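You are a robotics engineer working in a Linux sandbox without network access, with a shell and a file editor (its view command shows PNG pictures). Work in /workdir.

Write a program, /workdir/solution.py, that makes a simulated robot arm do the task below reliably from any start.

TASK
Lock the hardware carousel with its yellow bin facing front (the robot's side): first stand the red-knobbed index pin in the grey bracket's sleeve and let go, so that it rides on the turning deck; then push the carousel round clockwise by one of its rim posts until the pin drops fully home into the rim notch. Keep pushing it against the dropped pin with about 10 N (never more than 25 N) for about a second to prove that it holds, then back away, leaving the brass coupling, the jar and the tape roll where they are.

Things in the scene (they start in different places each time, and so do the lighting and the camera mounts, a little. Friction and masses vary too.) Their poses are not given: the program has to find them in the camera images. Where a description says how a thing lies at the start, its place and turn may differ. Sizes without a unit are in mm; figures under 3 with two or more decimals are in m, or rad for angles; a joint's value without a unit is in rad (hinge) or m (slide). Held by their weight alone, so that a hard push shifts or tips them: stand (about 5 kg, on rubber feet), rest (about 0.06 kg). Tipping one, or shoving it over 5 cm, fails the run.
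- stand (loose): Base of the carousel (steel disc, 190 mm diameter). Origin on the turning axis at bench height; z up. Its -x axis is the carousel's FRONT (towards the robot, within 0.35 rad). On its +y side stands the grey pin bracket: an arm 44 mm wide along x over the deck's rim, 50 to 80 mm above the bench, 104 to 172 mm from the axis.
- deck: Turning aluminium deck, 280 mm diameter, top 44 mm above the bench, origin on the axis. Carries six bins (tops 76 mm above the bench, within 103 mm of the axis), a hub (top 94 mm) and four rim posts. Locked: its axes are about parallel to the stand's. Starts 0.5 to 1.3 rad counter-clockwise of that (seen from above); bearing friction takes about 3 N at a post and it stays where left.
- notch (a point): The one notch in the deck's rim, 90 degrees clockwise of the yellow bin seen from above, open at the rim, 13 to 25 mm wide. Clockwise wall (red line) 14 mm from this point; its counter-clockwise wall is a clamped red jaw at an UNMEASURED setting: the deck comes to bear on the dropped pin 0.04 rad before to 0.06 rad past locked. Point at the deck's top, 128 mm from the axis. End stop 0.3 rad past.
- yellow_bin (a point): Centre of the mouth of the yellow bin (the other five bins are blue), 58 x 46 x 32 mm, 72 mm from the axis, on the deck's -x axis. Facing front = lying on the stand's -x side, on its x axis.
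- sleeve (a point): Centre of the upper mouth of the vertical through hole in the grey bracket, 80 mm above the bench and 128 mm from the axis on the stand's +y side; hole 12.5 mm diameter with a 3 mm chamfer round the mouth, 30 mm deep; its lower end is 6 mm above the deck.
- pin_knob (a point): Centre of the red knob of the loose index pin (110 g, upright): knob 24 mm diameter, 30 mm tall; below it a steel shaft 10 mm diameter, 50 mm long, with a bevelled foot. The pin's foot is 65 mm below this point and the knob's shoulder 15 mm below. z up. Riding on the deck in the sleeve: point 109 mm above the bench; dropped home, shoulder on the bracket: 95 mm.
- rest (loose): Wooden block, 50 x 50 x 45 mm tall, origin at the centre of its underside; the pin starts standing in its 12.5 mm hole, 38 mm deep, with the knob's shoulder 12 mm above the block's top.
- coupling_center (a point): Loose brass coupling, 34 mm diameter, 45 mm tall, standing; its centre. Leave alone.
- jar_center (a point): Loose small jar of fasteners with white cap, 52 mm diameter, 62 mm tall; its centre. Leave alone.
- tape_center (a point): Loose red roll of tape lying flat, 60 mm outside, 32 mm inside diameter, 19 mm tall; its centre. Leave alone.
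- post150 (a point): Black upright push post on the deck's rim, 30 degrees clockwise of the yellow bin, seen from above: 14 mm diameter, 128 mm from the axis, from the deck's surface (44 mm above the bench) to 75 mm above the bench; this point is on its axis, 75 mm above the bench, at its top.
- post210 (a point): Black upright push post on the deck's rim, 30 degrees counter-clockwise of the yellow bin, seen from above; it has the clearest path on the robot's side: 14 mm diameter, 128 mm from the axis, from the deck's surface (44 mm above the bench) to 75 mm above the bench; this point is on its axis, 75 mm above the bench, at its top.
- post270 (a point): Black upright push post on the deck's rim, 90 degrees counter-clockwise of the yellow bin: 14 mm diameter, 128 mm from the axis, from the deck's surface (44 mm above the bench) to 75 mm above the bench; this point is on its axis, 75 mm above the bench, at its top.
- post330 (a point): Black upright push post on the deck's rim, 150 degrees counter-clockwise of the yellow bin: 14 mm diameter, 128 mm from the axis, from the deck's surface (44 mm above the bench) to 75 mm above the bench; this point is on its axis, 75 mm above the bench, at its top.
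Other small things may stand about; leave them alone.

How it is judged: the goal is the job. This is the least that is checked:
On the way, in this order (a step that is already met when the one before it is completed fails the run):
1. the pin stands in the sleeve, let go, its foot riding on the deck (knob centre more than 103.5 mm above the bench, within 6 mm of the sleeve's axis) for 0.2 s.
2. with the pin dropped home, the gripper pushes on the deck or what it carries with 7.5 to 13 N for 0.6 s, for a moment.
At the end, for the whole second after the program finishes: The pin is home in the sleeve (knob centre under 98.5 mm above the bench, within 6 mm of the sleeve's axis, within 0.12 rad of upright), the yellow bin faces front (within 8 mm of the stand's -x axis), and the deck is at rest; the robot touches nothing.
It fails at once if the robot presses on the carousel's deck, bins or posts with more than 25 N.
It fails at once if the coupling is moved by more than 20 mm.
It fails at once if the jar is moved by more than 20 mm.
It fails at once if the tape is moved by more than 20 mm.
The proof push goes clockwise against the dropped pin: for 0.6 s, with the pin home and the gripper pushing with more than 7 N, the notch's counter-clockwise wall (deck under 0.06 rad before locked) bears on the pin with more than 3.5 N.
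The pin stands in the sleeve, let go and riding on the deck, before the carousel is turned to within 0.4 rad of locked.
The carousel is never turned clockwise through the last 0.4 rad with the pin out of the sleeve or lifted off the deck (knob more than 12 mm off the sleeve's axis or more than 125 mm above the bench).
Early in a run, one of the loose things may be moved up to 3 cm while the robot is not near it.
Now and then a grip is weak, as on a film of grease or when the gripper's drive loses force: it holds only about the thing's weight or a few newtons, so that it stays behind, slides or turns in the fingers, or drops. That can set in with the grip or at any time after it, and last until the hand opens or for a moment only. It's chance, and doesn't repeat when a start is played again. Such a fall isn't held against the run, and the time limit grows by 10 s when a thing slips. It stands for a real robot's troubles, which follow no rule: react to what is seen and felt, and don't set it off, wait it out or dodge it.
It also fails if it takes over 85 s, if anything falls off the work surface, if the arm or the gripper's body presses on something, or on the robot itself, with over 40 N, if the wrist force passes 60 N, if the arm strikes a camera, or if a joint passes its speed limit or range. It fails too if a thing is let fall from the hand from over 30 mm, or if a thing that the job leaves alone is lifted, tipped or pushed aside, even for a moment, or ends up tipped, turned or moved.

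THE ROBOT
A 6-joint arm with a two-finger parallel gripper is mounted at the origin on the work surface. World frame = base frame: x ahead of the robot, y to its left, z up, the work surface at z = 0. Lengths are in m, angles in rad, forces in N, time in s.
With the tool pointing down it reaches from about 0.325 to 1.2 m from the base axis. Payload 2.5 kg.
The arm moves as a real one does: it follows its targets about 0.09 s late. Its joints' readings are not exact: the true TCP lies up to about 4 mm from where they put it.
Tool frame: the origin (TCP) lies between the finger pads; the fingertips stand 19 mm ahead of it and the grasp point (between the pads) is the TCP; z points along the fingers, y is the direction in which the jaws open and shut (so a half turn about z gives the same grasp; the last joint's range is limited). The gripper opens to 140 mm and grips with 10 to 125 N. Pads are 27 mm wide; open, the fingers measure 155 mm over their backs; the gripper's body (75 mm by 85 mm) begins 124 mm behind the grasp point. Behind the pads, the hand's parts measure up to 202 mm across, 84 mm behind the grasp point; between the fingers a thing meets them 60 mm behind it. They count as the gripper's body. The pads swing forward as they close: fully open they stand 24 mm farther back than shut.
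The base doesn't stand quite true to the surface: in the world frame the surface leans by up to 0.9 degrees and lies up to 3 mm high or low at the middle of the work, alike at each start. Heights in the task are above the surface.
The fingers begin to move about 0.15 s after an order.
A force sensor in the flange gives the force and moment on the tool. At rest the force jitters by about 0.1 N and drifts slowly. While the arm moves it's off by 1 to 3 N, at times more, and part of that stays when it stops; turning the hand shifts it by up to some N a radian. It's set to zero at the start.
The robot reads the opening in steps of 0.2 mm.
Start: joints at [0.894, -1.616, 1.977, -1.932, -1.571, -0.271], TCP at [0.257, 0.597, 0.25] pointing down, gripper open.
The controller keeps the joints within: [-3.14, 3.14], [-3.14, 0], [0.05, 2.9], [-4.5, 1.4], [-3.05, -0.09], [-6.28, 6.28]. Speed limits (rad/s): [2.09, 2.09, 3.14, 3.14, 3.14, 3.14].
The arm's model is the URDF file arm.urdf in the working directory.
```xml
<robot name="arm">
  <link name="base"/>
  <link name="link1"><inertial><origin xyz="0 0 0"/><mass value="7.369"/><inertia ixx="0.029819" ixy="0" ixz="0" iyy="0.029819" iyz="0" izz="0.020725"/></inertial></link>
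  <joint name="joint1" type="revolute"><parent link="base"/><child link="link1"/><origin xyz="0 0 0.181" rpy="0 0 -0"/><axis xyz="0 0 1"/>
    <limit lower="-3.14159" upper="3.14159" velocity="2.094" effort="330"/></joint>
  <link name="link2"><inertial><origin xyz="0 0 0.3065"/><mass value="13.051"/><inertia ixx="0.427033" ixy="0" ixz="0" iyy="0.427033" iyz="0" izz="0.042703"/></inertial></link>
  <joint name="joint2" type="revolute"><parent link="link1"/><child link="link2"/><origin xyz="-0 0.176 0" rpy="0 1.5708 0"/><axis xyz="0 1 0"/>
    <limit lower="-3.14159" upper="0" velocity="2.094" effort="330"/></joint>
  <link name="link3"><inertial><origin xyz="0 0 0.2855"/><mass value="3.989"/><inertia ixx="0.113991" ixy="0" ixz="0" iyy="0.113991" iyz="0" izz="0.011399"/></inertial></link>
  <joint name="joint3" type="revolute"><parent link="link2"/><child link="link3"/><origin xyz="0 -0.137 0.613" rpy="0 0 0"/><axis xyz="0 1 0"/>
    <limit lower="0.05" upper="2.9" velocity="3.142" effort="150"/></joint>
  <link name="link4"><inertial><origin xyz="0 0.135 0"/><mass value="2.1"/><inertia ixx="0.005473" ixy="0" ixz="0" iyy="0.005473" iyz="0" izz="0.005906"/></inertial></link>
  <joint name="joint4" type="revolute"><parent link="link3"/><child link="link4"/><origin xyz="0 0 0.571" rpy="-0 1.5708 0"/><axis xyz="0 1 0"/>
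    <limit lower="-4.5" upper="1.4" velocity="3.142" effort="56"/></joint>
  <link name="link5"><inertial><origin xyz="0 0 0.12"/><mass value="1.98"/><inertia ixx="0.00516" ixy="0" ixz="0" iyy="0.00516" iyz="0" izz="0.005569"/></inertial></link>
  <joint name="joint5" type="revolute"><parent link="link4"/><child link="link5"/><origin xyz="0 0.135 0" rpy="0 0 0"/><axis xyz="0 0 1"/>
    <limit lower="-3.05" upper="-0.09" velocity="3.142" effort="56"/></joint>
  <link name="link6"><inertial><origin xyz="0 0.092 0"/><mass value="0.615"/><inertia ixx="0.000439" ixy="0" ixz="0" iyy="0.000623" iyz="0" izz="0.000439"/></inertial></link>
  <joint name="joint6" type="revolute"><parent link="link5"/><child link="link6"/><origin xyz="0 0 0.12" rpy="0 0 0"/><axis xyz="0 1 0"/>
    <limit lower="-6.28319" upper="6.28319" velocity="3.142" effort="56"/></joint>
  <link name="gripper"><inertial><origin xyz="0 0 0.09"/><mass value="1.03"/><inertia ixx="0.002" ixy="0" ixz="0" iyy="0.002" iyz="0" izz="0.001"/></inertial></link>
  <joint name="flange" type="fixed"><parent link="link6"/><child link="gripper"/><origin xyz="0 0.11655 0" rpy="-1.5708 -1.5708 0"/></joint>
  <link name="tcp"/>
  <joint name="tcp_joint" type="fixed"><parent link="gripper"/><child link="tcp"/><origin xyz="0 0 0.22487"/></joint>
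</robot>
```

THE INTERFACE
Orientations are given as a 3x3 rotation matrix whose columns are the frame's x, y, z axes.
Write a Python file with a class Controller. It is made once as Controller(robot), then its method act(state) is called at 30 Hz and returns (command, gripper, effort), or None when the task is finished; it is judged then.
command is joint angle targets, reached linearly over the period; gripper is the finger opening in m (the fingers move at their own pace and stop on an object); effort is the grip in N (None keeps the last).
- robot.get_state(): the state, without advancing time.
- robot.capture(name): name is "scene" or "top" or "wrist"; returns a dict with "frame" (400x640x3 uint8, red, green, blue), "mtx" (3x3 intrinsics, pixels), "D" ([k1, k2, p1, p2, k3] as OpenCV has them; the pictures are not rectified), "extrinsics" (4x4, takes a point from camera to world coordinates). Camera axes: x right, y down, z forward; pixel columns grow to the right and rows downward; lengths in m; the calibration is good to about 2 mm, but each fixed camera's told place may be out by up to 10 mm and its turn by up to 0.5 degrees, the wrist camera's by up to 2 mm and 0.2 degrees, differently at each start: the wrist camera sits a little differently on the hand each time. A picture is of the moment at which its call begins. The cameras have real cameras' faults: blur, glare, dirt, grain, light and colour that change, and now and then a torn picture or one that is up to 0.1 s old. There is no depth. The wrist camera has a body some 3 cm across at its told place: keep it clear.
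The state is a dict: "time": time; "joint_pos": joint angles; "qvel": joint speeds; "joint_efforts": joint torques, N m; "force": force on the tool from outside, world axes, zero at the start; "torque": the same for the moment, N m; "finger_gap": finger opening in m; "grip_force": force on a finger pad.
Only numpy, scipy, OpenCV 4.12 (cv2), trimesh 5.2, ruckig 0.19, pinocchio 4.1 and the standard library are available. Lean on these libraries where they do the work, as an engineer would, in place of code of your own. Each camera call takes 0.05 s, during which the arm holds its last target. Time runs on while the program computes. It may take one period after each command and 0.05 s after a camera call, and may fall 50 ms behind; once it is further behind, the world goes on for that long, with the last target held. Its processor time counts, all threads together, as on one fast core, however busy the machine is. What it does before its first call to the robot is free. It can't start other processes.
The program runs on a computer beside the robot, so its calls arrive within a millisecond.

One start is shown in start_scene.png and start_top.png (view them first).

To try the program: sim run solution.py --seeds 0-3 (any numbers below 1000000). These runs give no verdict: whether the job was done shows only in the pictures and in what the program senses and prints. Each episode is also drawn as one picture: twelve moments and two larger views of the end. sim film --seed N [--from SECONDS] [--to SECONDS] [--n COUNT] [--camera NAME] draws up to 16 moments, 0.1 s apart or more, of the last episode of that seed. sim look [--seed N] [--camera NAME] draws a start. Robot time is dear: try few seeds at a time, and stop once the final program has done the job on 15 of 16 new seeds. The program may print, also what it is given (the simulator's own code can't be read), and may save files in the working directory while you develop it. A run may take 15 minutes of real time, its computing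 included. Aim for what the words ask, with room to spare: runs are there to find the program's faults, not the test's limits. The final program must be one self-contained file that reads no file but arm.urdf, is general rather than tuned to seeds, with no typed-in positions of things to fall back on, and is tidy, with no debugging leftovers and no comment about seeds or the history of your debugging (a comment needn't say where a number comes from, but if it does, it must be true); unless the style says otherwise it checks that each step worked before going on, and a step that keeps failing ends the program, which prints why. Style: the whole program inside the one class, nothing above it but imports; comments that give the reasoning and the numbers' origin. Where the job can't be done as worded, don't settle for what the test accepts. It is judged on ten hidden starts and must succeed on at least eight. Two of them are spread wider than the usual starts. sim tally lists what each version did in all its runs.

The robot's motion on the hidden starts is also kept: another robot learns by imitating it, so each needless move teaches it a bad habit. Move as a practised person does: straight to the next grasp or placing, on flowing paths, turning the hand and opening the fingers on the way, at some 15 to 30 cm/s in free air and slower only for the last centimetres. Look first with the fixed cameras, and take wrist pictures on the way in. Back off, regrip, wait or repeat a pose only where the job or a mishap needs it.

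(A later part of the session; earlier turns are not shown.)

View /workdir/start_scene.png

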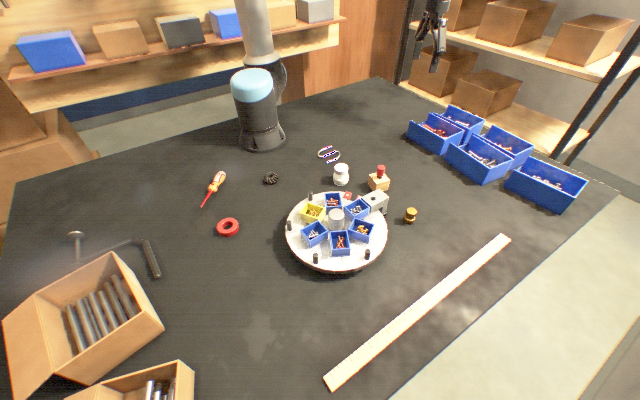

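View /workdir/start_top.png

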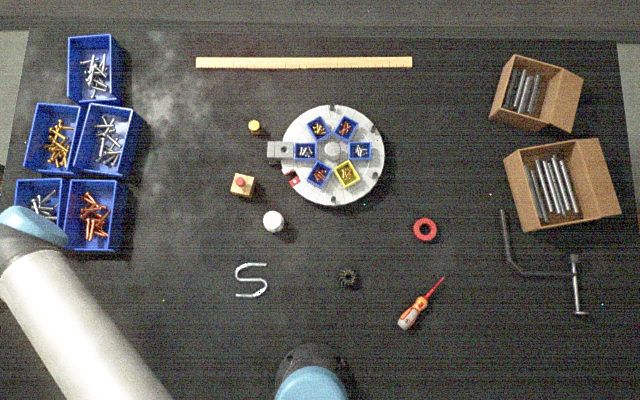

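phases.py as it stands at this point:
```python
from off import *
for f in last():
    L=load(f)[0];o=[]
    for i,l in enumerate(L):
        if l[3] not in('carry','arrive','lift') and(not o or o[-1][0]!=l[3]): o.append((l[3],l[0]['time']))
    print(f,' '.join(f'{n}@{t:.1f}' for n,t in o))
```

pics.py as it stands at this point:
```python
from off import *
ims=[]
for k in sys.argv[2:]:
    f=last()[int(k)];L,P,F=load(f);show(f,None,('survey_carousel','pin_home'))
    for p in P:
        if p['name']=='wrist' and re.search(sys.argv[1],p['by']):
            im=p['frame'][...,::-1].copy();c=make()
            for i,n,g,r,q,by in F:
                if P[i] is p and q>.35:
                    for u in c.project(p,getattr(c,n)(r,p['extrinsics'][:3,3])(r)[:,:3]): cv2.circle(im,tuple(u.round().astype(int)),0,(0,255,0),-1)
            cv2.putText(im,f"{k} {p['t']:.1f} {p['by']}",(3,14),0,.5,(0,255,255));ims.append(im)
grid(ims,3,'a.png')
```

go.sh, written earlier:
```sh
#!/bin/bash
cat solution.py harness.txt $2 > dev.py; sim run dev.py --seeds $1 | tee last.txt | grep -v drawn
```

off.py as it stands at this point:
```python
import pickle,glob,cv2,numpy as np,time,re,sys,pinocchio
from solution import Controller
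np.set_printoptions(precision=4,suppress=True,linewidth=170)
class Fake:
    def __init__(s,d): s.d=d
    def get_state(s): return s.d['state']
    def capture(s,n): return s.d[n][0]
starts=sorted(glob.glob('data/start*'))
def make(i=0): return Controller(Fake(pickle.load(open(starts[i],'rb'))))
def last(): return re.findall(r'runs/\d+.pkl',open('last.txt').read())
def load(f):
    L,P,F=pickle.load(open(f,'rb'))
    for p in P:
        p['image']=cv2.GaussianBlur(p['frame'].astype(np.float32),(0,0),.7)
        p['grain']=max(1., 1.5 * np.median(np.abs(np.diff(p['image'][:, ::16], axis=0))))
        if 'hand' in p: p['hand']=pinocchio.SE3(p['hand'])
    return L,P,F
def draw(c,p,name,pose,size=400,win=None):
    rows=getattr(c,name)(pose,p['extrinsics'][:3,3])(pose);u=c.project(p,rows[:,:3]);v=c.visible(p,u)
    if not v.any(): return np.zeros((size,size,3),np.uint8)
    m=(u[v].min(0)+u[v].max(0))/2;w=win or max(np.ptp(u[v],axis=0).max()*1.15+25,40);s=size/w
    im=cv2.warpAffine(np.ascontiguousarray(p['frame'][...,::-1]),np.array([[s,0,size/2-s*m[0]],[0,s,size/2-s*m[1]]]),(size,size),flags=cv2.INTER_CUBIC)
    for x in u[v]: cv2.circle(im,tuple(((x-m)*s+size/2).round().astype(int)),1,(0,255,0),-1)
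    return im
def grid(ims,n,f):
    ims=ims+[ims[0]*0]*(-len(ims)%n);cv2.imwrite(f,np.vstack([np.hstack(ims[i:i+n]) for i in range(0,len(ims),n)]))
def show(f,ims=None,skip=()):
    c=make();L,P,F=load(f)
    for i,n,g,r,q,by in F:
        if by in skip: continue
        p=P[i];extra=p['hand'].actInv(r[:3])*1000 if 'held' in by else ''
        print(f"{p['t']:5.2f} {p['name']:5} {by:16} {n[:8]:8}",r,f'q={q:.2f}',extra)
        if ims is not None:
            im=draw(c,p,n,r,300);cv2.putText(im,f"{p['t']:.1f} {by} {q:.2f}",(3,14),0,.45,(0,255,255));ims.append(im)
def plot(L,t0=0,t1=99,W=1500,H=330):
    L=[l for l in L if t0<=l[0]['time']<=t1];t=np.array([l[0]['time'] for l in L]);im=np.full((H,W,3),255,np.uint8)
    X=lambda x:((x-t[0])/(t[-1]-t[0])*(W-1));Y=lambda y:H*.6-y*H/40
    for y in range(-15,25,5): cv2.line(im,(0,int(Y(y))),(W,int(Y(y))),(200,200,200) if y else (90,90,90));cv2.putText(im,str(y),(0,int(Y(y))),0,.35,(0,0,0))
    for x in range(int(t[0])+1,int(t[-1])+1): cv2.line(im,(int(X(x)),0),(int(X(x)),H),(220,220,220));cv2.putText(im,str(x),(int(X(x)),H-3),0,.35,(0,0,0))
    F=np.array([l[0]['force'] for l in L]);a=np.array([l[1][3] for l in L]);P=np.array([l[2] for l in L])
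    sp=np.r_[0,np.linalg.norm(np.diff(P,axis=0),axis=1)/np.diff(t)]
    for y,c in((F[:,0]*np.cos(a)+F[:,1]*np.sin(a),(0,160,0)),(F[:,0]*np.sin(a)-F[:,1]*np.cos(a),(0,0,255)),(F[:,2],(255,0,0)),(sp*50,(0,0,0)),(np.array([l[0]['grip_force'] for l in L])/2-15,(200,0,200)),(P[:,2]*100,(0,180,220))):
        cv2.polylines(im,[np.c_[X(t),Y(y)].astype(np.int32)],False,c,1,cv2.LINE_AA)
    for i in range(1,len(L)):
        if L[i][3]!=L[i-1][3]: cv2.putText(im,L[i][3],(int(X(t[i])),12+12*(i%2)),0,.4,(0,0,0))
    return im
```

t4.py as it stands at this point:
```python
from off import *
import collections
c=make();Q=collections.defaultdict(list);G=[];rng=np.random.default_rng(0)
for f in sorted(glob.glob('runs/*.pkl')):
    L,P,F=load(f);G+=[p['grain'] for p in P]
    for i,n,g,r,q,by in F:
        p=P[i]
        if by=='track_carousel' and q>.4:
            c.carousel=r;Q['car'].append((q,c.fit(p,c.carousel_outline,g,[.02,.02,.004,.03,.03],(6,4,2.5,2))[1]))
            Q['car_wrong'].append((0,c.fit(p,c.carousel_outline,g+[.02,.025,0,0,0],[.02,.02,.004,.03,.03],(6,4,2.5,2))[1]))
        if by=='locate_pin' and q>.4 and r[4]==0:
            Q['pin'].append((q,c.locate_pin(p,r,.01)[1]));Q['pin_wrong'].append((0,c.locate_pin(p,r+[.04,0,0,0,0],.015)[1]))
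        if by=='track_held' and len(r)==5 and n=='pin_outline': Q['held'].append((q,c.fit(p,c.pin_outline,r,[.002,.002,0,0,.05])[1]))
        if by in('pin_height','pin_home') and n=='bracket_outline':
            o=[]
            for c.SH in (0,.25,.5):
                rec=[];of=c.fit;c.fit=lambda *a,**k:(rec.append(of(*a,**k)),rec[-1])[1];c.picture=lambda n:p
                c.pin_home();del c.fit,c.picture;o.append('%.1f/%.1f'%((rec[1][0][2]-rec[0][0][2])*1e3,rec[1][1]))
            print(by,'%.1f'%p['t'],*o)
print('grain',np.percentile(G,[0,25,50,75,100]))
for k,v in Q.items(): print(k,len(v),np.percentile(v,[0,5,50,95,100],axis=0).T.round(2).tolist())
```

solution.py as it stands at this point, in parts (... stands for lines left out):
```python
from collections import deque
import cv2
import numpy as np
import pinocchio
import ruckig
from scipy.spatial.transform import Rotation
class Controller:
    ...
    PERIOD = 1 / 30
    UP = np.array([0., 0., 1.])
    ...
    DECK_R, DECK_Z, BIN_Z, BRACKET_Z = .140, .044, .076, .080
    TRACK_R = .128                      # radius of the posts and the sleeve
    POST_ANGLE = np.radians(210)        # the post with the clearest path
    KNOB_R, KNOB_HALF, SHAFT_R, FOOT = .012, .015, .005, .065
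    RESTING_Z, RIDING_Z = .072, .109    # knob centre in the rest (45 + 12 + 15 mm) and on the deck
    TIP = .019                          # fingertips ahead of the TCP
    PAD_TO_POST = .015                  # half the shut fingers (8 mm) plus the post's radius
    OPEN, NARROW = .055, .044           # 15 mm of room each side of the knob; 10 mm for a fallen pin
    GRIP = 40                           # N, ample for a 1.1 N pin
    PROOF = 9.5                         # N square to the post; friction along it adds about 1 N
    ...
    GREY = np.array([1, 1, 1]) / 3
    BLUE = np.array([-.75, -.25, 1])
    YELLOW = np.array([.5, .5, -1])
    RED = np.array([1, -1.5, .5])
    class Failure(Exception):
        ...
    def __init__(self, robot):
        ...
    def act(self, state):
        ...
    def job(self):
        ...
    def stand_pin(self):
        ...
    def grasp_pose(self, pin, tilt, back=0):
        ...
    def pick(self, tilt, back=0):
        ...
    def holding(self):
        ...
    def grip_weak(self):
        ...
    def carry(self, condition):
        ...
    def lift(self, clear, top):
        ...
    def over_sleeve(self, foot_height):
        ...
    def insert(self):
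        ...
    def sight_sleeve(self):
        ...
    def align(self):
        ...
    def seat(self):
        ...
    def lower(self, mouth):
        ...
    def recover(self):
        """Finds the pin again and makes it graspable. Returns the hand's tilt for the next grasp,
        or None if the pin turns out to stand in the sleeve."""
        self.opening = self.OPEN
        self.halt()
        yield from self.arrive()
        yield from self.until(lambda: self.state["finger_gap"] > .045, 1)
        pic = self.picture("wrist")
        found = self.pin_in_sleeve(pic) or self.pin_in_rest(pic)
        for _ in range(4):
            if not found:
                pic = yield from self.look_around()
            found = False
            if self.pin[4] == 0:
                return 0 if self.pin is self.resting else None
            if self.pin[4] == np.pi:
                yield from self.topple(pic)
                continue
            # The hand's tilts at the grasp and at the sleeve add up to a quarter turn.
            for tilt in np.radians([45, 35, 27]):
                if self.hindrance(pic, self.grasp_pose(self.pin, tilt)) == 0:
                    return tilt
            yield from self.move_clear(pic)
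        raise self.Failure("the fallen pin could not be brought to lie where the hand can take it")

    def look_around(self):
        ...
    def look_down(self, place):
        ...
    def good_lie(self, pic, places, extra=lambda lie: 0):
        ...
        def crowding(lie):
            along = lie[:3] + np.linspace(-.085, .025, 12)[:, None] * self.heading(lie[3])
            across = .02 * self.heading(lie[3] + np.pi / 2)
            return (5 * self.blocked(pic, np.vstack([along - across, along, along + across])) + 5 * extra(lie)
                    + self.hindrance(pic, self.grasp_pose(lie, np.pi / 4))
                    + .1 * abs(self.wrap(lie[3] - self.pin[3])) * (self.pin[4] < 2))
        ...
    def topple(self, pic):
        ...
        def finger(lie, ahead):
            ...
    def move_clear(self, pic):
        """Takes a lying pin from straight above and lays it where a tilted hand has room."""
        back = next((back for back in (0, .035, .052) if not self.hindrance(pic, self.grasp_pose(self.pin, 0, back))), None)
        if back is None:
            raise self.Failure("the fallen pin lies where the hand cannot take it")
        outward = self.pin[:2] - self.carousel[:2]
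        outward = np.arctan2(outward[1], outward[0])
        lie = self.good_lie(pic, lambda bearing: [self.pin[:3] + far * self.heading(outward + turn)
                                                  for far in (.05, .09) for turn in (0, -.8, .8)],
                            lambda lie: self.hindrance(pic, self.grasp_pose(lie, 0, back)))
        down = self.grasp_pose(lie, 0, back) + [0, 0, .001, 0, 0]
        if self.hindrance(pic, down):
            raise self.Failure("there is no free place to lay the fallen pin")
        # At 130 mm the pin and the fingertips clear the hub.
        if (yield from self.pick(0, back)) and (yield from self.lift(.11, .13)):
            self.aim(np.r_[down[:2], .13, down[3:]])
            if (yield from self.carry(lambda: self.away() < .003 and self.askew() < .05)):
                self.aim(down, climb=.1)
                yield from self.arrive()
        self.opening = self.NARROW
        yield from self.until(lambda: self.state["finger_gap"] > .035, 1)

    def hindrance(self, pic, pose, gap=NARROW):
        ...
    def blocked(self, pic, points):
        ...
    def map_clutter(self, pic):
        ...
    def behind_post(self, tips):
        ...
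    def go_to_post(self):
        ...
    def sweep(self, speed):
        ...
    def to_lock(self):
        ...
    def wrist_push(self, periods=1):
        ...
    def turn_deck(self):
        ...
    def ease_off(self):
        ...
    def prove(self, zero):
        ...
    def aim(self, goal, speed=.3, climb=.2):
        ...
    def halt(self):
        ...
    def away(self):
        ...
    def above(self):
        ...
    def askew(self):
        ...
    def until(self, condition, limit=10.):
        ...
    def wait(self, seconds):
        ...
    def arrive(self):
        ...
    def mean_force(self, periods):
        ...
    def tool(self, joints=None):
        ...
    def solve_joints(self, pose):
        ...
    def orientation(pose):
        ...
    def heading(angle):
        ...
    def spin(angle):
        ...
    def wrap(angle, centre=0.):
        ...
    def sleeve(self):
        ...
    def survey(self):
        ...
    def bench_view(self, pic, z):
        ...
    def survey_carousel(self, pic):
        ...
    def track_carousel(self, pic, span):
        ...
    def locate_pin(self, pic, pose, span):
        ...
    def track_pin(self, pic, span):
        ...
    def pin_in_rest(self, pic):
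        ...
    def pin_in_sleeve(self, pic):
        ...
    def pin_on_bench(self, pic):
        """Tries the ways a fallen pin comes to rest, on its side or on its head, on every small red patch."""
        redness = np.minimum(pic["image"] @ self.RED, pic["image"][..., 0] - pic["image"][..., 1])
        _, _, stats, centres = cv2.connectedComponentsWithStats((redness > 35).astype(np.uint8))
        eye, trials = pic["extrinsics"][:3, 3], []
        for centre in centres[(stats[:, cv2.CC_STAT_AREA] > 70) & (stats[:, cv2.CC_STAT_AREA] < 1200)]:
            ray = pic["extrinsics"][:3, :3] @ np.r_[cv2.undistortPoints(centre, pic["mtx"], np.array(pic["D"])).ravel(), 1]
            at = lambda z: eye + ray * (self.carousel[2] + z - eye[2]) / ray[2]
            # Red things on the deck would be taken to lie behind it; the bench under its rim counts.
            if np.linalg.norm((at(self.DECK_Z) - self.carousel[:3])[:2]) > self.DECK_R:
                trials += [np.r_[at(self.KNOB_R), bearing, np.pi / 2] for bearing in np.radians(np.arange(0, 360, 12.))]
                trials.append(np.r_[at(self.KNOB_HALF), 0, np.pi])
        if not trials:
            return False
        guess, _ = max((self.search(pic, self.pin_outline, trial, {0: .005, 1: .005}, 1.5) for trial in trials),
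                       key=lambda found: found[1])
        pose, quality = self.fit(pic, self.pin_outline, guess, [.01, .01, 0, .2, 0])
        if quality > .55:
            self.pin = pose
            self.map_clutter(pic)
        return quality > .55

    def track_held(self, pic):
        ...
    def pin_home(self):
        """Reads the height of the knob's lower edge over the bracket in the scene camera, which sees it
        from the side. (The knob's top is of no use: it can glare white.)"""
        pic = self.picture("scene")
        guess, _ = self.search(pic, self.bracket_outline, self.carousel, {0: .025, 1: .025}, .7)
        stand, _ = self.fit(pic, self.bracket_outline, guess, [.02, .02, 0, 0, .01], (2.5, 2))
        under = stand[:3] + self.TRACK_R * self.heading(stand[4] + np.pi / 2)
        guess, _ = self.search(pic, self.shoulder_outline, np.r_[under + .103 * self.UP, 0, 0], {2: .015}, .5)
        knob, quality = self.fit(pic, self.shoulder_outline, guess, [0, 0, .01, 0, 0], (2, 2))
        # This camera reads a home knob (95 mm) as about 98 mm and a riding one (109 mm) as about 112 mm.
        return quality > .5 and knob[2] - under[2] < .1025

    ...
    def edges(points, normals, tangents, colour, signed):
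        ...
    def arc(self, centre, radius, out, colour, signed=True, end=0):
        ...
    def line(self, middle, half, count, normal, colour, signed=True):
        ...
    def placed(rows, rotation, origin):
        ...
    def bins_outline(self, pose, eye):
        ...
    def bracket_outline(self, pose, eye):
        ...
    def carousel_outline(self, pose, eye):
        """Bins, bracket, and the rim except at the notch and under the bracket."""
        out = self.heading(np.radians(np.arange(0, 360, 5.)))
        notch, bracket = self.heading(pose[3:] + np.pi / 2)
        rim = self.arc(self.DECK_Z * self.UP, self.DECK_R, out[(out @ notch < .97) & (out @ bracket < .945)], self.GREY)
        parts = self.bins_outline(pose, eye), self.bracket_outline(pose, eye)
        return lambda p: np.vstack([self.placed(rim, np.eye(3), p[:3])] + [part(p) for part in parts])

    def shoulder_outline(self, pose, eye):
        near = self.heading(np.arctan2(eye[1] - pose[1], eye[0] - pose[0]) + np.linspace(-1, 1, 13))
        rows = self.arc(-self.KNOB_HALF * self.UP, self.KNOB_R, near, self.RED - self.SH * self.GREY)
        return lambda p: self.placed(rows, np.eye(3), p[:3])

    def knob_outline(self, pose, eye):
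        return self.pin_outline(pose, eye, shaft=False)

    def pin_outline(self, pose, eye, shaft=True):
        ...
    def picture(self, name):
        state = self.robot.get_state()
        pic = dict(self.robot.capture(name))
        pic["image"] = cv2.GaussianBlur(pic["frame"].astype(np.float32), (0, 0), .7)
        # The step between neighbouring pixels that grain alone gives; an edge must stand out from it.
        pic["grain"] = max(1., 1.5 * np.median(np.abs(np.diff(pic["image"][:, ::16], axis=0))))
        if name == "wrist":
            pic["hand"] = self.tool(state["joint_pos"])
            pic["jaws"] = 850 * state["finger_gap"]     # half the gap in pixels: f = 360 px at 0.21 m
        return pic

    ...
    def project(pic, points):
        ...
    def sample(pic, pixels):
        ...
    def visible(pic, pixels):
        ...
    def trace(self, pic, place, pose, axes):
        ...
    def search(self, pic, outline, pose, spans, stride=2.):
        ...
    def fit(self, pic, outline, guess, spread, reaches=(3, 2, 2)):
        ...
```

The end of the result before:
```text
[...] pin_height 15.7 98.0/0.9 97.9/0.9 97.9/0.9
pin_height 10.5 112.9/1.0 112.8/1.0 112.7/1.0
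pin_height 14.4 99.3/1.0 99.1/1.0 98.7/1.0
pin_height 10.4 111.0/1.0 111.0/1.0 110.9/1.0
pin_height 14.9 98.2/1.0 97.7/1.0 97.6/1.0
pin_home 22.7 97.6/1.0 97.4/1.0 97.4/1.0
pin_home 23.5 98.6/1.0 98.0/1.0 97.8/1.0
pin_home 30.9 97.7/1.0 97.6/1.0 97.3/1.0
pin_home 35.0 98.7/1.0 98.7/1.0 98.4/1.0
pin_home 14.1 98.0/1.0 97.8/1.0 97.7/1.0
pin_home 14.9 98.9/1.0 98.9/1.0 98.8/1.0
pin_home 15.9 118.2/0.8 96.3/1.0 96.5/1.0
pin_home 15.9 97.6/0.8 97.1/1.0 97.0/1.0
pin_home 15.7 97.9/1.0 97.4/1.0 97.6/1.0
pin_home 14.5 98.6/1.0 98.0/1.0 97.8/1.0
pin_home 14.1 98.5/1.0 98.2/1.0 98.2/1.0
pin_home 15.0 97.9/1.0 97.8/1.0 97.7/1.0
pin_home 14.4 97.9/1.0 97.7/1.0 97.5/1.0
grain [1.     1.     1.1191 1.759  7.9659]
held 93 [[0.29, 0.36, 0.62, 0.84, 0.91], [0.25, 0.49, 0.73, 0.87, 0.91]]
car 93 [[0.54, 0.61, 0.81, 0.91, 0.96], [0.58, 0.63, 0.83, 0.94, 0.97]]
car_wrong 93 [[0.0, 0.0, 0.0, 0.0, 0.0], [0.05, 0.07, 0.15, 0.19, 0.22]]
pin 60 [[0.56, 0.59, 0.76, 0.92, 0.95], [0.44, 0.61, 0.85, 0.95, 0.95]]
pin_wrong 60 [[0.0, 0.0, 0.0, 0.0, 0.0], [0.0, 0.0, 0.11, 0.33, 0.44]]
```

```bash
cd /workdir; python - <<'E'
s=open('solution.py').read()
def R(a,b):
    global s
    assert s.count(a)==1,(a,s.count(a)); s=s.replace(a,b)
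R("self.SH * self.GREY",".25 * self.GREY")
R("    def shoulder_outline(self, pose, eye):\n",'    def shoulder_outline(self, pose, eye):\n        """The near lower edge of the upright knob, which is both redder and darker than the bracket."""\n')
R('max(1., 1.5 * np.median(np.abs(np.diff(pic["image"][:, ::16], axis=0))))','np.clip(1.5 * np.median(np.abs(np.diff(pic["image"][:, ::16], axis=0))), 1, 2.5)')
R("about 98 mm and a riding one (109 mm) as about 112 mm","about 98 mm and a riding one (109 mm) as about 111 mm")
open('solution.py','w').write(s)
E
sed -i "s/max(1., 1.5 \* np.median(np.abs(np.diff(p\['image'\]\[:, ::16\], axis=0))))/np.clip(1.5*np.median(np.abs(np.diff(p['image'][:, ::16], axis=0))),1,2.5)/" off.py
cat > sab_a.txt <<'E'
_act=Controller.act
def _a(s,st):
    if not hasattr(s,'_t0') and s._log and s._log[-1][3]=='lift': s._t0=st['time']+.1
    if hasattr(s,'_t0') and s._t0<st['time']<s._t0+.2: st=dict(st,grip_force=5.)
    return _act(s,st)
Controller.act=_a
_seat=Controller.seat
def _s(s):
    a=s.pin[0]*1e4%1*6.28; e=.0045*np.array([np.cos(a),np.sin(a)]); print('error',e); s.held[:2]+=e
    return (yield from _seat(s))
Controller.seat=_s
E
./go.sh 21-23 sab_a.txt | grep -v "runs/\|printed"; python phases.py; python summ.py; cp b.png c.png
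cat > sab_b.txt <<'E'
def SABOTAGE(s,st,r,n):
    if not hasattr(s,'_t0'):
        if n=='lower': s._t0=st['time']+.2+.5*(s.pin[0]*1e4%1); print('drop at',s._t0)
    elif s._t0<st['time']<s._t0+.3: return r[0],.04,r[2]
    return r
E
./go.sh 24 sab_b.txt | grep -v "runs/\|printed"; python phases.py;  ./go.sh 25-28 sab_drop.txt | grep -v "runs/\|printed"; python phases.py; python pics.py look 0 1 2 3 >/dev/null
```

View /workdir/c.png

View /workdir/a.png

```text
seed 21: ran (24.52 s, 0.25 s of it while the program computed)
  peaks (forces smoothed over 0.04 s; joint_speed as a share of its limit): {'wrist_N': 11.72, 'joint_speed': 0.57}
    The pin is neither in the hand nor seen in the sleeve; looking for it.
    error [ 0.0044 -0.0007]
    Done: the pin is home and held the proof push.
seed 22: ran (20.4 s, 0.07 s of it while the program computed)
  peaks (forces smoothed over 0.04 s; joint_speed as a share of its limit): {'wrist_N': 12.37, 'joint_speed': 0.48}
    The pin is neither in the hand nor seen in the sleeve; looking for it.
    error [ 0.0041 -0.0018]
    Done: the pin is home and held the proof push.
seed 23: ran (21.76 s, 0.12 s of it while the program computed)
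  peaks (forces smoothed over 0.04 s; joint_speed as a share of its limit): {'wrist_N': 11.93, 'joint_speed': 0.58}
    The pin is neither in the hand nor seen in the sleeve; looking for it.
    error [-0.0019 -0.0041]
    Done: the pin is home and held the proof push.
3 run
runs/219401631.pkl pick@0.0 recover@3.7 pick@4.2 align@7.4 lower@7.5 seat@8.2 lower@8.6 seat@9.0 lower@9.4 seat@9.8 lower@10.2 seat@10.6 lower@11.1 seat@11.4 lower@11.9 seat@12.2 lower@12.8 insert@14.8 go_to_post@15.0 turn_deck@17.3 prove@21.0 ease_off@22.1 job@22.4 @23.2
runs/219394247.pkl pick@0.0 recover@3.0 pick@3.5 align@6.7 lower@6.7 seat@7.4 lower@7.8 seat@8.1 lower@8.6 insert@10.5 go_to_post@10.7 turn_deck@13.0 prove@16.6 ease_off@18.0 job@18.3 @19.1
runs/219398468.pkl pick@0.0 recover@3.6 pick@4.1 align@6.9 lower@6.9 seat@7.7 lower@8.1 seat@8.5 lower@9.0 seat@9.3 lower@9.7 insert@11.8 go_to_post@12.0 turn_deck@14.3 prove@18.0 ease_off@19.3 job@19.7 @20.5
21 T=23.2 qc=0.91,0.85,0.80 qp=0.71 qh=0.49,0.62,0.66 lat=1.9 fz=6.3 touch=109.9 grip=40..43 proof |F|=10.2..11.7 pad=10.0..11.2 home=98.9 probes=6
22 T=19.1 qc=0.86,0.87,0.78 qp=0.93 qh=0.81,0.81,0.80 lat=2.2 fz=8.0 touch=111.2 grip=40..41 proof |F|=10.0..10.7 pad=9.2..12.0 home=98.8 probes=2
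23 T=20.5 qc=0.82,0.90,0.88 qp=0.59 qh=0.76,0.76,0.38 lat=3.2 fz=9.4 touch=108.9 grip=40..41 proof |F|=9.6..10.4 pad=9.4..11.7 home=98.2 probes=3
seed 24: ran (15.4 s, 0.07 s of it while the program computed)
  peaks (forces smoothed over 0.04 s; joint_speed as a share of its limit): {'wrist_N': 12.73, 'joint_speed': 0.54}
    drop at 6.361301215031654
    The pin is neither in the hand nor seen in the sleeve; looking for it.
    Done: the pin is home and held the proof push.
1 run
runs/219439002.pkl pick@0.0 align@5.6 lower@5.7 recover@6.6 go_to_post@6.9 turn_deck@8.8 prove@11.8 ease_off@13.0 job@13.3 @14.1
seed 25: ran (24.42 s, 0.16 s of it while the program computed)
  peaks (forces smoothed over 0.04 s; joint_speed as a share of its limit): {'wrist_N': 13.82, 'joint_speed': 0.73}
    drop at 4.208015011317784
    The pin is neither in the hand nor seen in the sleeve; looking for it.
    Done: the pin is home and held the proof push.
seed 26: ran (26.69 s, 0.42 s of it while the program computed)
  peaks (forces smoothed over 0.04 s; joint_speed as a share of its limit): {'wrist_N': 3.0, 'joint_speed': 0.47}
    drop at 4.038166156120132
    The pin is neither in the hand nor seen in the sleeve; looking for it.
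    Stopped: the fallen pin could not be brought to lie where the hand can take it.
seed 27: ran (31.2 s, 0.22 s of it while the program computed)
  peaks (forces smoothed over 0.04 s; joint_speed as a share of its limit): {'wrist_N': 12.66, 'joint_speed': 0.66}
    drop at 3.865259857641414
    The pin is neither in the hand nor seen in the sleeve; looking for it.
    Stopped: the pin is not seen fully home.
seed 28: ran (13.87 s, 0.22 s of it while the program computed)
  peaks (forces smoothed over 0.04 s; joint_speed as a share of its limit): {'wrist_N': 10.55, 'joint_speed': 0.49}
    drop at 4.343295550424227
    The pin is neither in the hand nor seen in the sleeve; looking for it.
    Done: the pin is home and held the proof push.
4 run
runs/219495127.pkl pick@0.0 recover@4.4 look_down@5.6 pick@6.7 align@13.7 lower@13.8 insert@16.1 go_to_post@16.3 turn_deck@18.7 prove@20.9 ease_off@22.0 job@22.4 @23.1
runs/219491952.pkl pick@0.0 recover@4.3 look_down@5.5 topple@6.5 look_around@9.9 look_down@10.4 topple@11.7 look_around@15.1 look_down@15.6 topple@16.9 look_around@20.2 look_down@20.8 topple@22.1 @25.4
runs/219511159.pkl pick@0.0 recover@4.1 look_down@4.8 pick@5.8 align@12.5 lower@12.6 insert@14.5 go_to_post@14.8 turn_deck@17.1 prove@20.8 ease_off@22.0 prove@22.4 ease_off@25.7 prove@26.1 ease_off@29.5 @29.9
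runs/219481908.pkl pick@0.0 recover@4.6 look_down@5.1 go_to_post@6.2 turn_deck@8.0 prove@10.3 ease_off@11.4 job@11.8 @12.6
```

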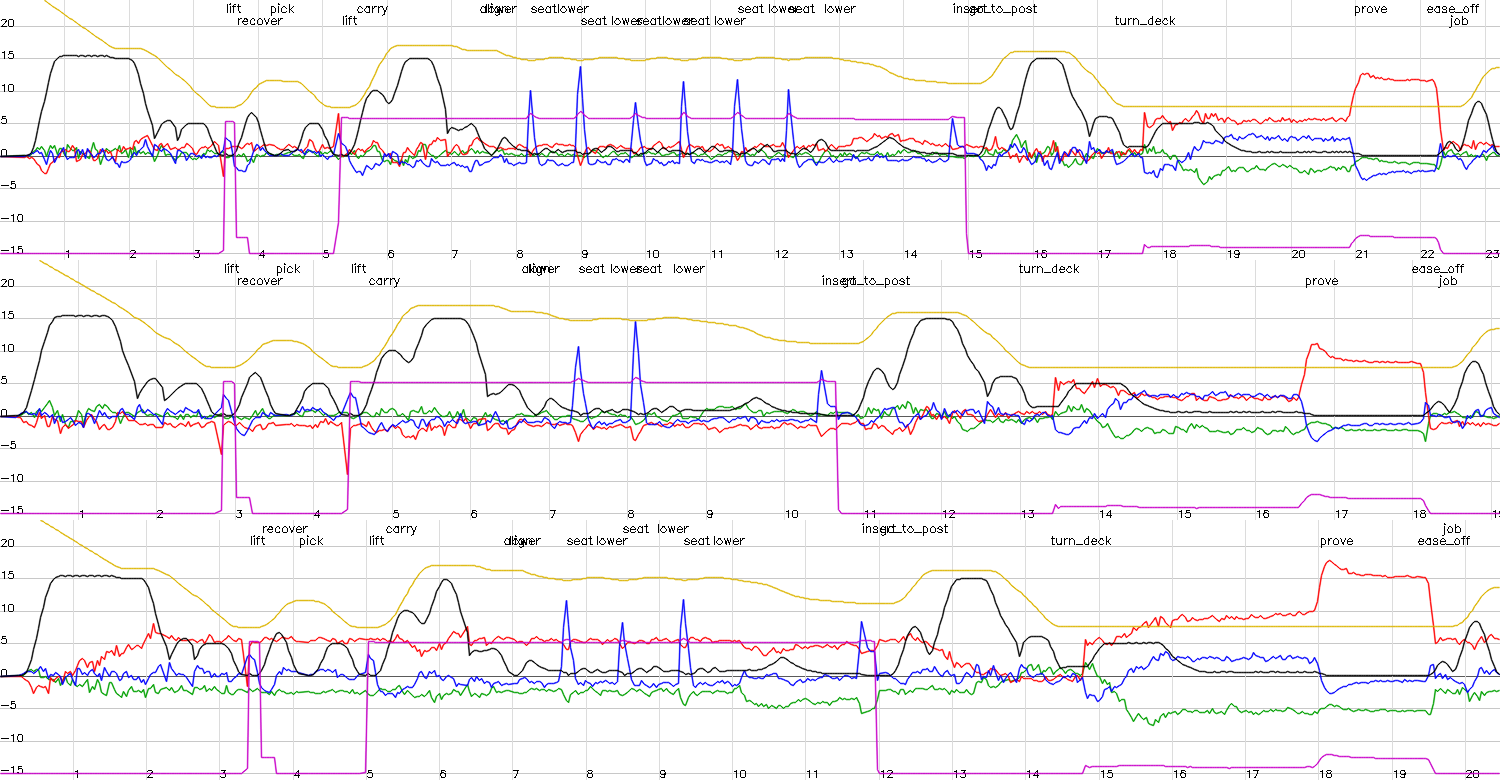

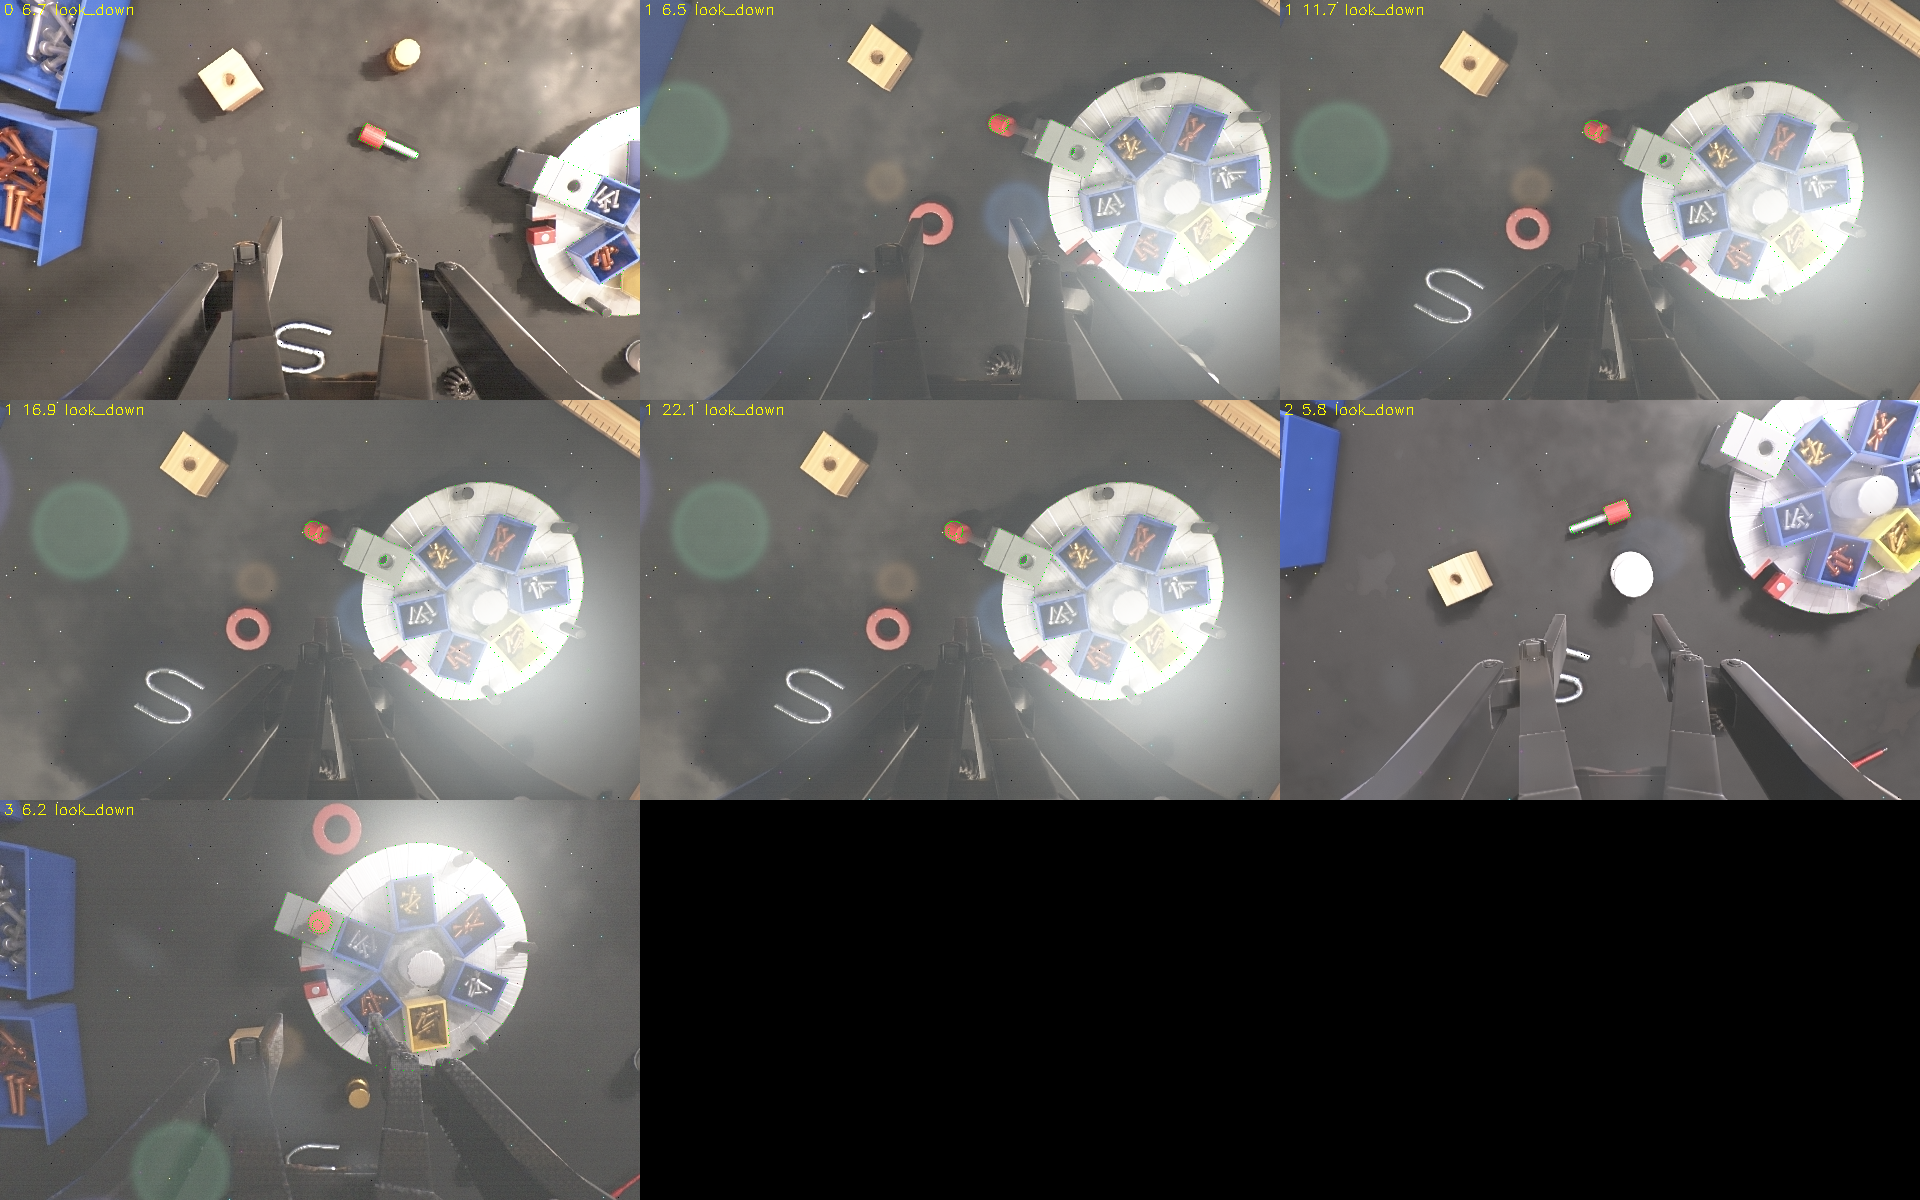

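```bash
cd /workdir; cp last.txt drop3.txt; python - <<'E'
from off import *
ims=[];f=last()[2];show(f,ims,('survey_carousel',));L,P,F=load(f)
grid(ims[-16:],8,'a.png');cv2.imwrite('c.png',plot(L,12))
E
```

View /workdir/a.png

View /workdir/c.png

```text
 1.68 wrist locate_pin       knob_out [0.3522 0.3217 0.072  0.     0.    ] q=0.79 
 2.06 wrist locate_pin       knob_out [0.3519 0.3214 0.072  0.     0.    ] q=0.87 
 2.84 wrist locate_pin       knob_out [0.3511 0.3211 0.072  0.     0.    ] q=0.78 
 4.79 wrist locate_pin       knob_out [0.5919 0.0456 0.109  0.     0.    ] q=0.02 
 4.79 wrist locate_pin       knob_out [0.3361 0.3061 0.072  0.     0.    ] q=0.00 
 5.84 wrist track_carousel   carousel [ 0.5784 -0.1072  0.0031  1.1353 -0.1213] q=0.85 
 5.84 wrist locate_pin       knob_out [0.5957 0.0106 0.1121 0.     0.    ] q=0.10 
 5.84 wrist locate_pin       knob_out [0.353  0.3199 0.072  0.     0.    ] q=0.22 
 5.84 wrist pin_on_bench     pin_outl [0.4879 0.1502 0.0151 5.3603 1.5708] q=0.92 
 7.67 wrist locate_pin       pin_outl [0.4879 0.1543 0.0151 5.3417 1.5708] q=0.97 
 8.55 wrist locate_pin       pin_outl [0.4874 0.1542 0.0151 5.3452 1.5708] q=1.00 
 9.30 wrist locate_pin       pin_outl [0.4872 0.1537 0.0151 5.3429 1.5708] q=0.88 
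12.12 wrist track_held       pin_outl [ 0.5848  0.0321  0.1684  1.5212 -0.1133] q=0.68 [-10.5698   0.9962  10.1082]
12.12 wrist track_carousel   carousel [ 0.5781 -0.1058  0.0008  1.1355 -0.1185] q=0.68 
12.57 wrist track_held       pin_outl [ 0.5945  0.0216  0.1591  1.4527 -0.033 ] q=0.92 [-10.493    2.2485   9.989 ]
12.57 wrist track_carousel   carousel [ 0.5779 -0.107  -0.0001  1.1334 -0.1211] q=0.67 
14.52 wrist track_held       pin_outl [0.5936 0.02   0.1103 1.4498 0.0378] q=0.60 [-11.1259   2.4976  10.6229]
14.77 wrist locate_pin       knob_out [0.5929 0.0179 0.1089 0.     0.    ] q=0.97 
16.55 wrist track_carousel   carousel [ 0.5778 -0.1058  0.0007  1.1302 -0.1211] q=0.78 
22.00 scene pin_home         bracket_ [ 0.5706 -0.1055  0.0007  1.1302 -0.1205] q=0.67 
22.00 scene pin_home         shoulder [0.586  0.0215 0.0892 0.     0.    ] q=0.38 
22.00 scene pin_home         bracket_ [ 0.5706 -0.1056  0.0007  1.1302 -0.1205] q=0.67 
22.00 scene pin_home         shoulder [0.586  0.0215 0.0892 0.     0.    ] q=0.38 
25.67 scene pin_home         bracket_ [ 0.5699 -0.1057  0.0007  1.1302 -0.1204] q=0.67 
25.67 scene pin_home         shoulder [0.5852 0.0214 0.0893 0.     0.    ] q=0.38 
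25.67 scene pin_home         bracket_ [ 0.5706 -0.1059  0.0007  1.1302 -0.1205] q=0.67 
25.67 scene pin_home         shoulder [0.586  0.0212 0.0897 0.     0.    ] q=0.38 
29.50 scene pin_home         bracket_ [ 0.5704 -0.1058  0.0007  1.1302 -0.1205] q=0.67 
29.50 scene pin_home         shoulder [0.5858 0.0213 0.0893 0.     0.    ] q=0.38 
29.50 scene pin_home         bracket_ [ 0.5703 -0.1058  0.0007  1.1302 -0.1204] q=0.64 
29.50 scene pin_home         shoulder [0.5857 0.0213 0.0899 0.     0.    ] q=0.38
```

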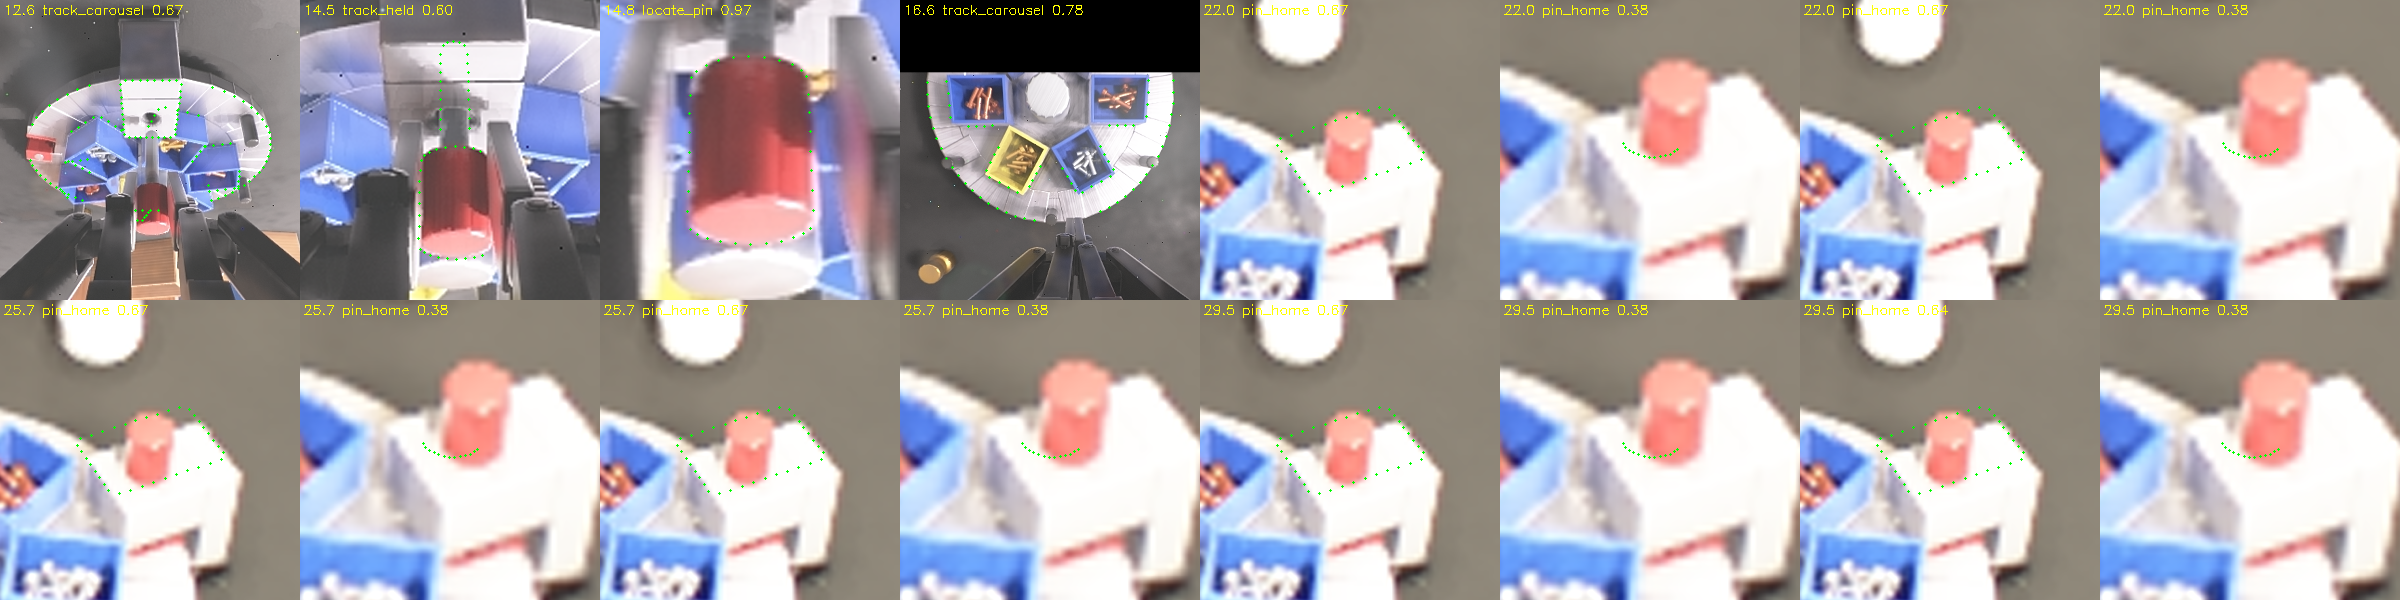

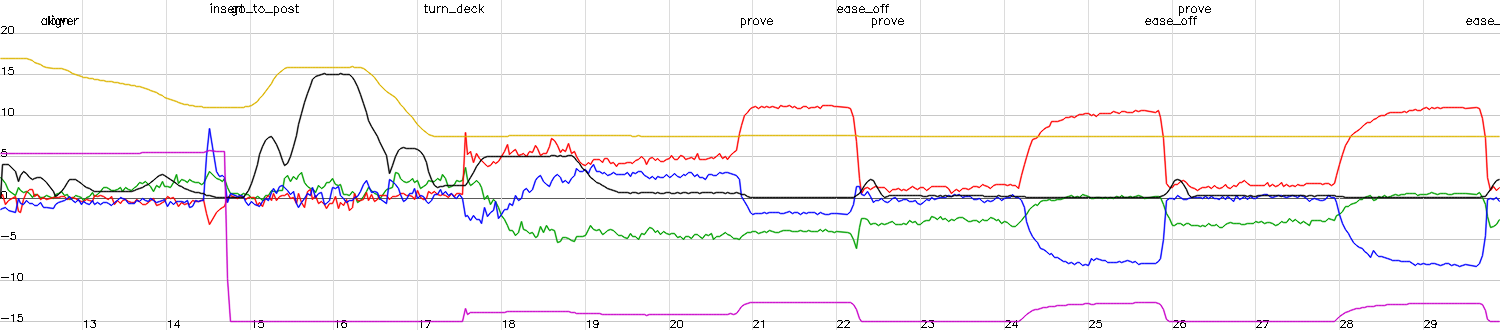

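```bash
cd /workdir; python - <<'E'
s=open('solution.py').read()
def R(a,b):
    global s
    assert s.count(a)==1,(a,s.count(a)); s=s.replace(a,b)
R('''        guess, _ = self.search(pic, self.bracket_outline, self.carousel, {0: .025, 1: .025}, .7)
        stand, _ = self.fit(pic, self.bracket_outline, guess, [.02, .02, 0, 0, .01], (2.5, 2))
''','''        # Fitting the carousel in the same picture takes out this camera's own error.
        locked = self.carousel[[0, 1, 2, 4, 4]]
        guess, _ = self.search(pic, self.carousel_outline, locked, {0: .025, 1: .025}, 1)
        stand, _ = self.fit(pic, self.carousel_outline, guess, [.02, .02, 0, .05, .005], (2.5, 2))
''')
R('''                trials += [np.r_[at(self.KNOB_R), bearing, np.pi / 2] for bearing in np.radians(np.arange(0, 360, 12.))]
                trials.append(np.r_[at(self.KNOB_HALF), 0, np.pi])
''','''                # Propped at 45 degrees, the knob's centre is (12 + 15) / sqrt(2) = 19 mm up.
                for z, lean in ((self.KNOB_R, np.pi / 2), (.019, 3 * np.pi / 4)):
                    trials += [np.r_[at(z), bearing, lean] for bearing in np.radians(np.arange(0, 360, 12.))]
                trials.append(np.r_[at(self.KNOB_HALF), 0, np.pi])
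''')
R('"""Tries the ways a fallen pin comes to rest, on its side or on its head, on every small red patch."""','"""Tries on every small red patch the ways a fallen pin comes to rest: on its side, with its shaft\n        propped up on something, or on its head."""')
R('''            for tilt in np.radians([45, 35, 27]):
                if self.hindrance''','''            for tilt in np.radians([45, 35, 27]):
                if self.pin[4] == np.pi / 2 and self.hindrance''')
R('''        down = self.grasp_pose(lie, 0, back) + [0, 0, .001, 0, 0]
''','''        down = self.grasp_pose(lie, 0, back) + [0, 0, self.pin[2] - lie[2] + .001, 0, 0]
''')
R('"""Takes a lying pin from','"""Takes a lying or propped pin from')
R("(self.pin[4] < 2))","(self.pin[4] < np.pi))")
open('solution.py','w').write(s)
E
cat > t5.py <<'E'
from off import *
c=make();o=[]
for f in sorted(glob.glob('runs/*.pkl')):
    L,P,F=load(f);seen=set();k=0
    for i,n,g,r,q,by in F:
        p=P[i]
        if by=='track_carousel' and q>.4: c.carousel=r
        if by in('pin_height','pin_home') and i not in seen:
            seen.add(i);k+=1
            if by=='pin_height' and k==1: continue
            rec=[];of=c.fit;c.fit=lambda *a,**k:(rec.append(of(*a,**k)),rec[-1])[1];c.picture=lambda n:p
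            t=time.process_time();c.pin_home();t=time.process_time()-t;del c.fit,c.picture;o.append('%.1f/%.1f/%.1f/%.3f'%((rec[1][0][2]-rec[0][0][2])*1e3,rec[1][1],rec[0][1],rec[0][0][3]-rec[0][0][4]))
        if by=='pin_on_bench' and q>.55:
            t=time.process_time();ok=c.pin_on_bench(p);print(f,r[2:],ok,c.pin[2:],round(time.process_time()-t,2))
print(o,t)
E
OMP_NUM_THREADS=1 python t5.py
```

```text
runs/218956881.pkl [0.0147 5.3721 1.5708] True [0.0147 5.3851 1.5708] 0.24
runs/218978512.pkl [0.0135 5.224  1.5708] True [0.0135 5.224  1.5708] 0.14
runs/218978512.pkl [0.0128 5.2139 1.5708] True [0.0128 5.2137 1.5708] 0.13
runs/218993863.pkl [0.0172 5.233  1.5708] True [0.0172 5.2336 1.5708] 0.13
runs/219134646.pkl [0.0139 1.4548 1.5708] True [0.0139 1.4548 1.5708] 0.13
runs/219145204.pkl [0.0118 4.8268 1.5708] True [0.0118 4.8276 1.5708] 0.13
runs/219145204.pkl [0.0108 4.7414 1.5708] True [0.0178 4.7575 2.3562] 0.24
runs/219154771.pkl [0.0141 5.8678 1.5708] True [0.0141 5.86   1.5708] 0.31
runs/219154771.pkl [0.0144 0.5006 1.5708] True [0.0214 0.4885 2.3562] 0.23
runs/219154771.pkl [0.014  0.4993 1.5708] True [0.021  0.4882 2.3562] 0.2
runs/219491952.pkl [ 0.0153 -0.0496  3.1416] True [ 0.0153 -0.0496  3.1416] 0.2
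runs/219491952.pkl [0.0159 0.0514 3.1416] True [0.0159 0.0514 3.1416] 0.2
runs/219491952.pkl [0.0162 0.0083 3.1416] True [0.0162 0.0083 3.1416] 0.21
runs/219491952.pkl [0.0161 0.003  3.1416] True [0.0161 0.003  3.1416] 0.21
runs/219495127.pkl [0.0133 1.4427 1.5708] True [0.0133 1.4427 1.5708] 0.15
runs/219511159.pkl [0.0151 5.3603 1.5708] True [0.0221 5.3537 2.3562] 0.21
['115.8/1.0/0.8/0.111', '95.7/1.0/0.9/-0.017', '98.2/1.0/0.9/-0.006', '96.5/1.0/0.9/-0.041', '95.7/1.0/0.9/-0.007', '96.8/1.0/0.8/-0.009', '97.0/1.0/0.9/-0.029', '95.0/1.0/0.9/-0.009', '95.6/1.0/0.9/-0.000', '95.1/1.0/0.9/-0.052', '94.5/1.0/0.9/0.011', '95.6/1.0/0.9/-0.062', '96.7/1.0/0.9/-0.010', '96.7/1.0/0.9/0.018', '98.1/1.0/0.9/-0.013', '95.6/1.0/0.9/0.017', '97.8/1.0/0.9/-0.014', '96.9/1.0/0.8/0.001', '95.1/1.0/0.8/-0.049', '95.8/0.9/0.8/-0.049', '95.1/1.0/0.9/-0.059', '94.0/1.0/0.9/-0.046', '97.8/1.0/0.7/-0.000', '97.7/1.0/0.9/0.012', '95.3/1.0/0.9/0.012', '96.2/1.0/0.9/-0.067', '95.3/1.0/0.9/-0.052', '97.3/1.0/0.9/-0.062', '94.9/1.0/0.9/-0.026', '95.2/1.0/0.9/-0.008', '94.1/1.0/0.9/0.007', '95.7/1.0/0.8/-0.045', '95.6/1.0/0.8/-0.044', '95.7/1.0/0.8/-0.044', '95.6/1.0/0.8/-0.044', '95.7/1.0/0.8/-0.043', '95.7/1.0/0.8/-0.045'] 0.010157997999999502
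```

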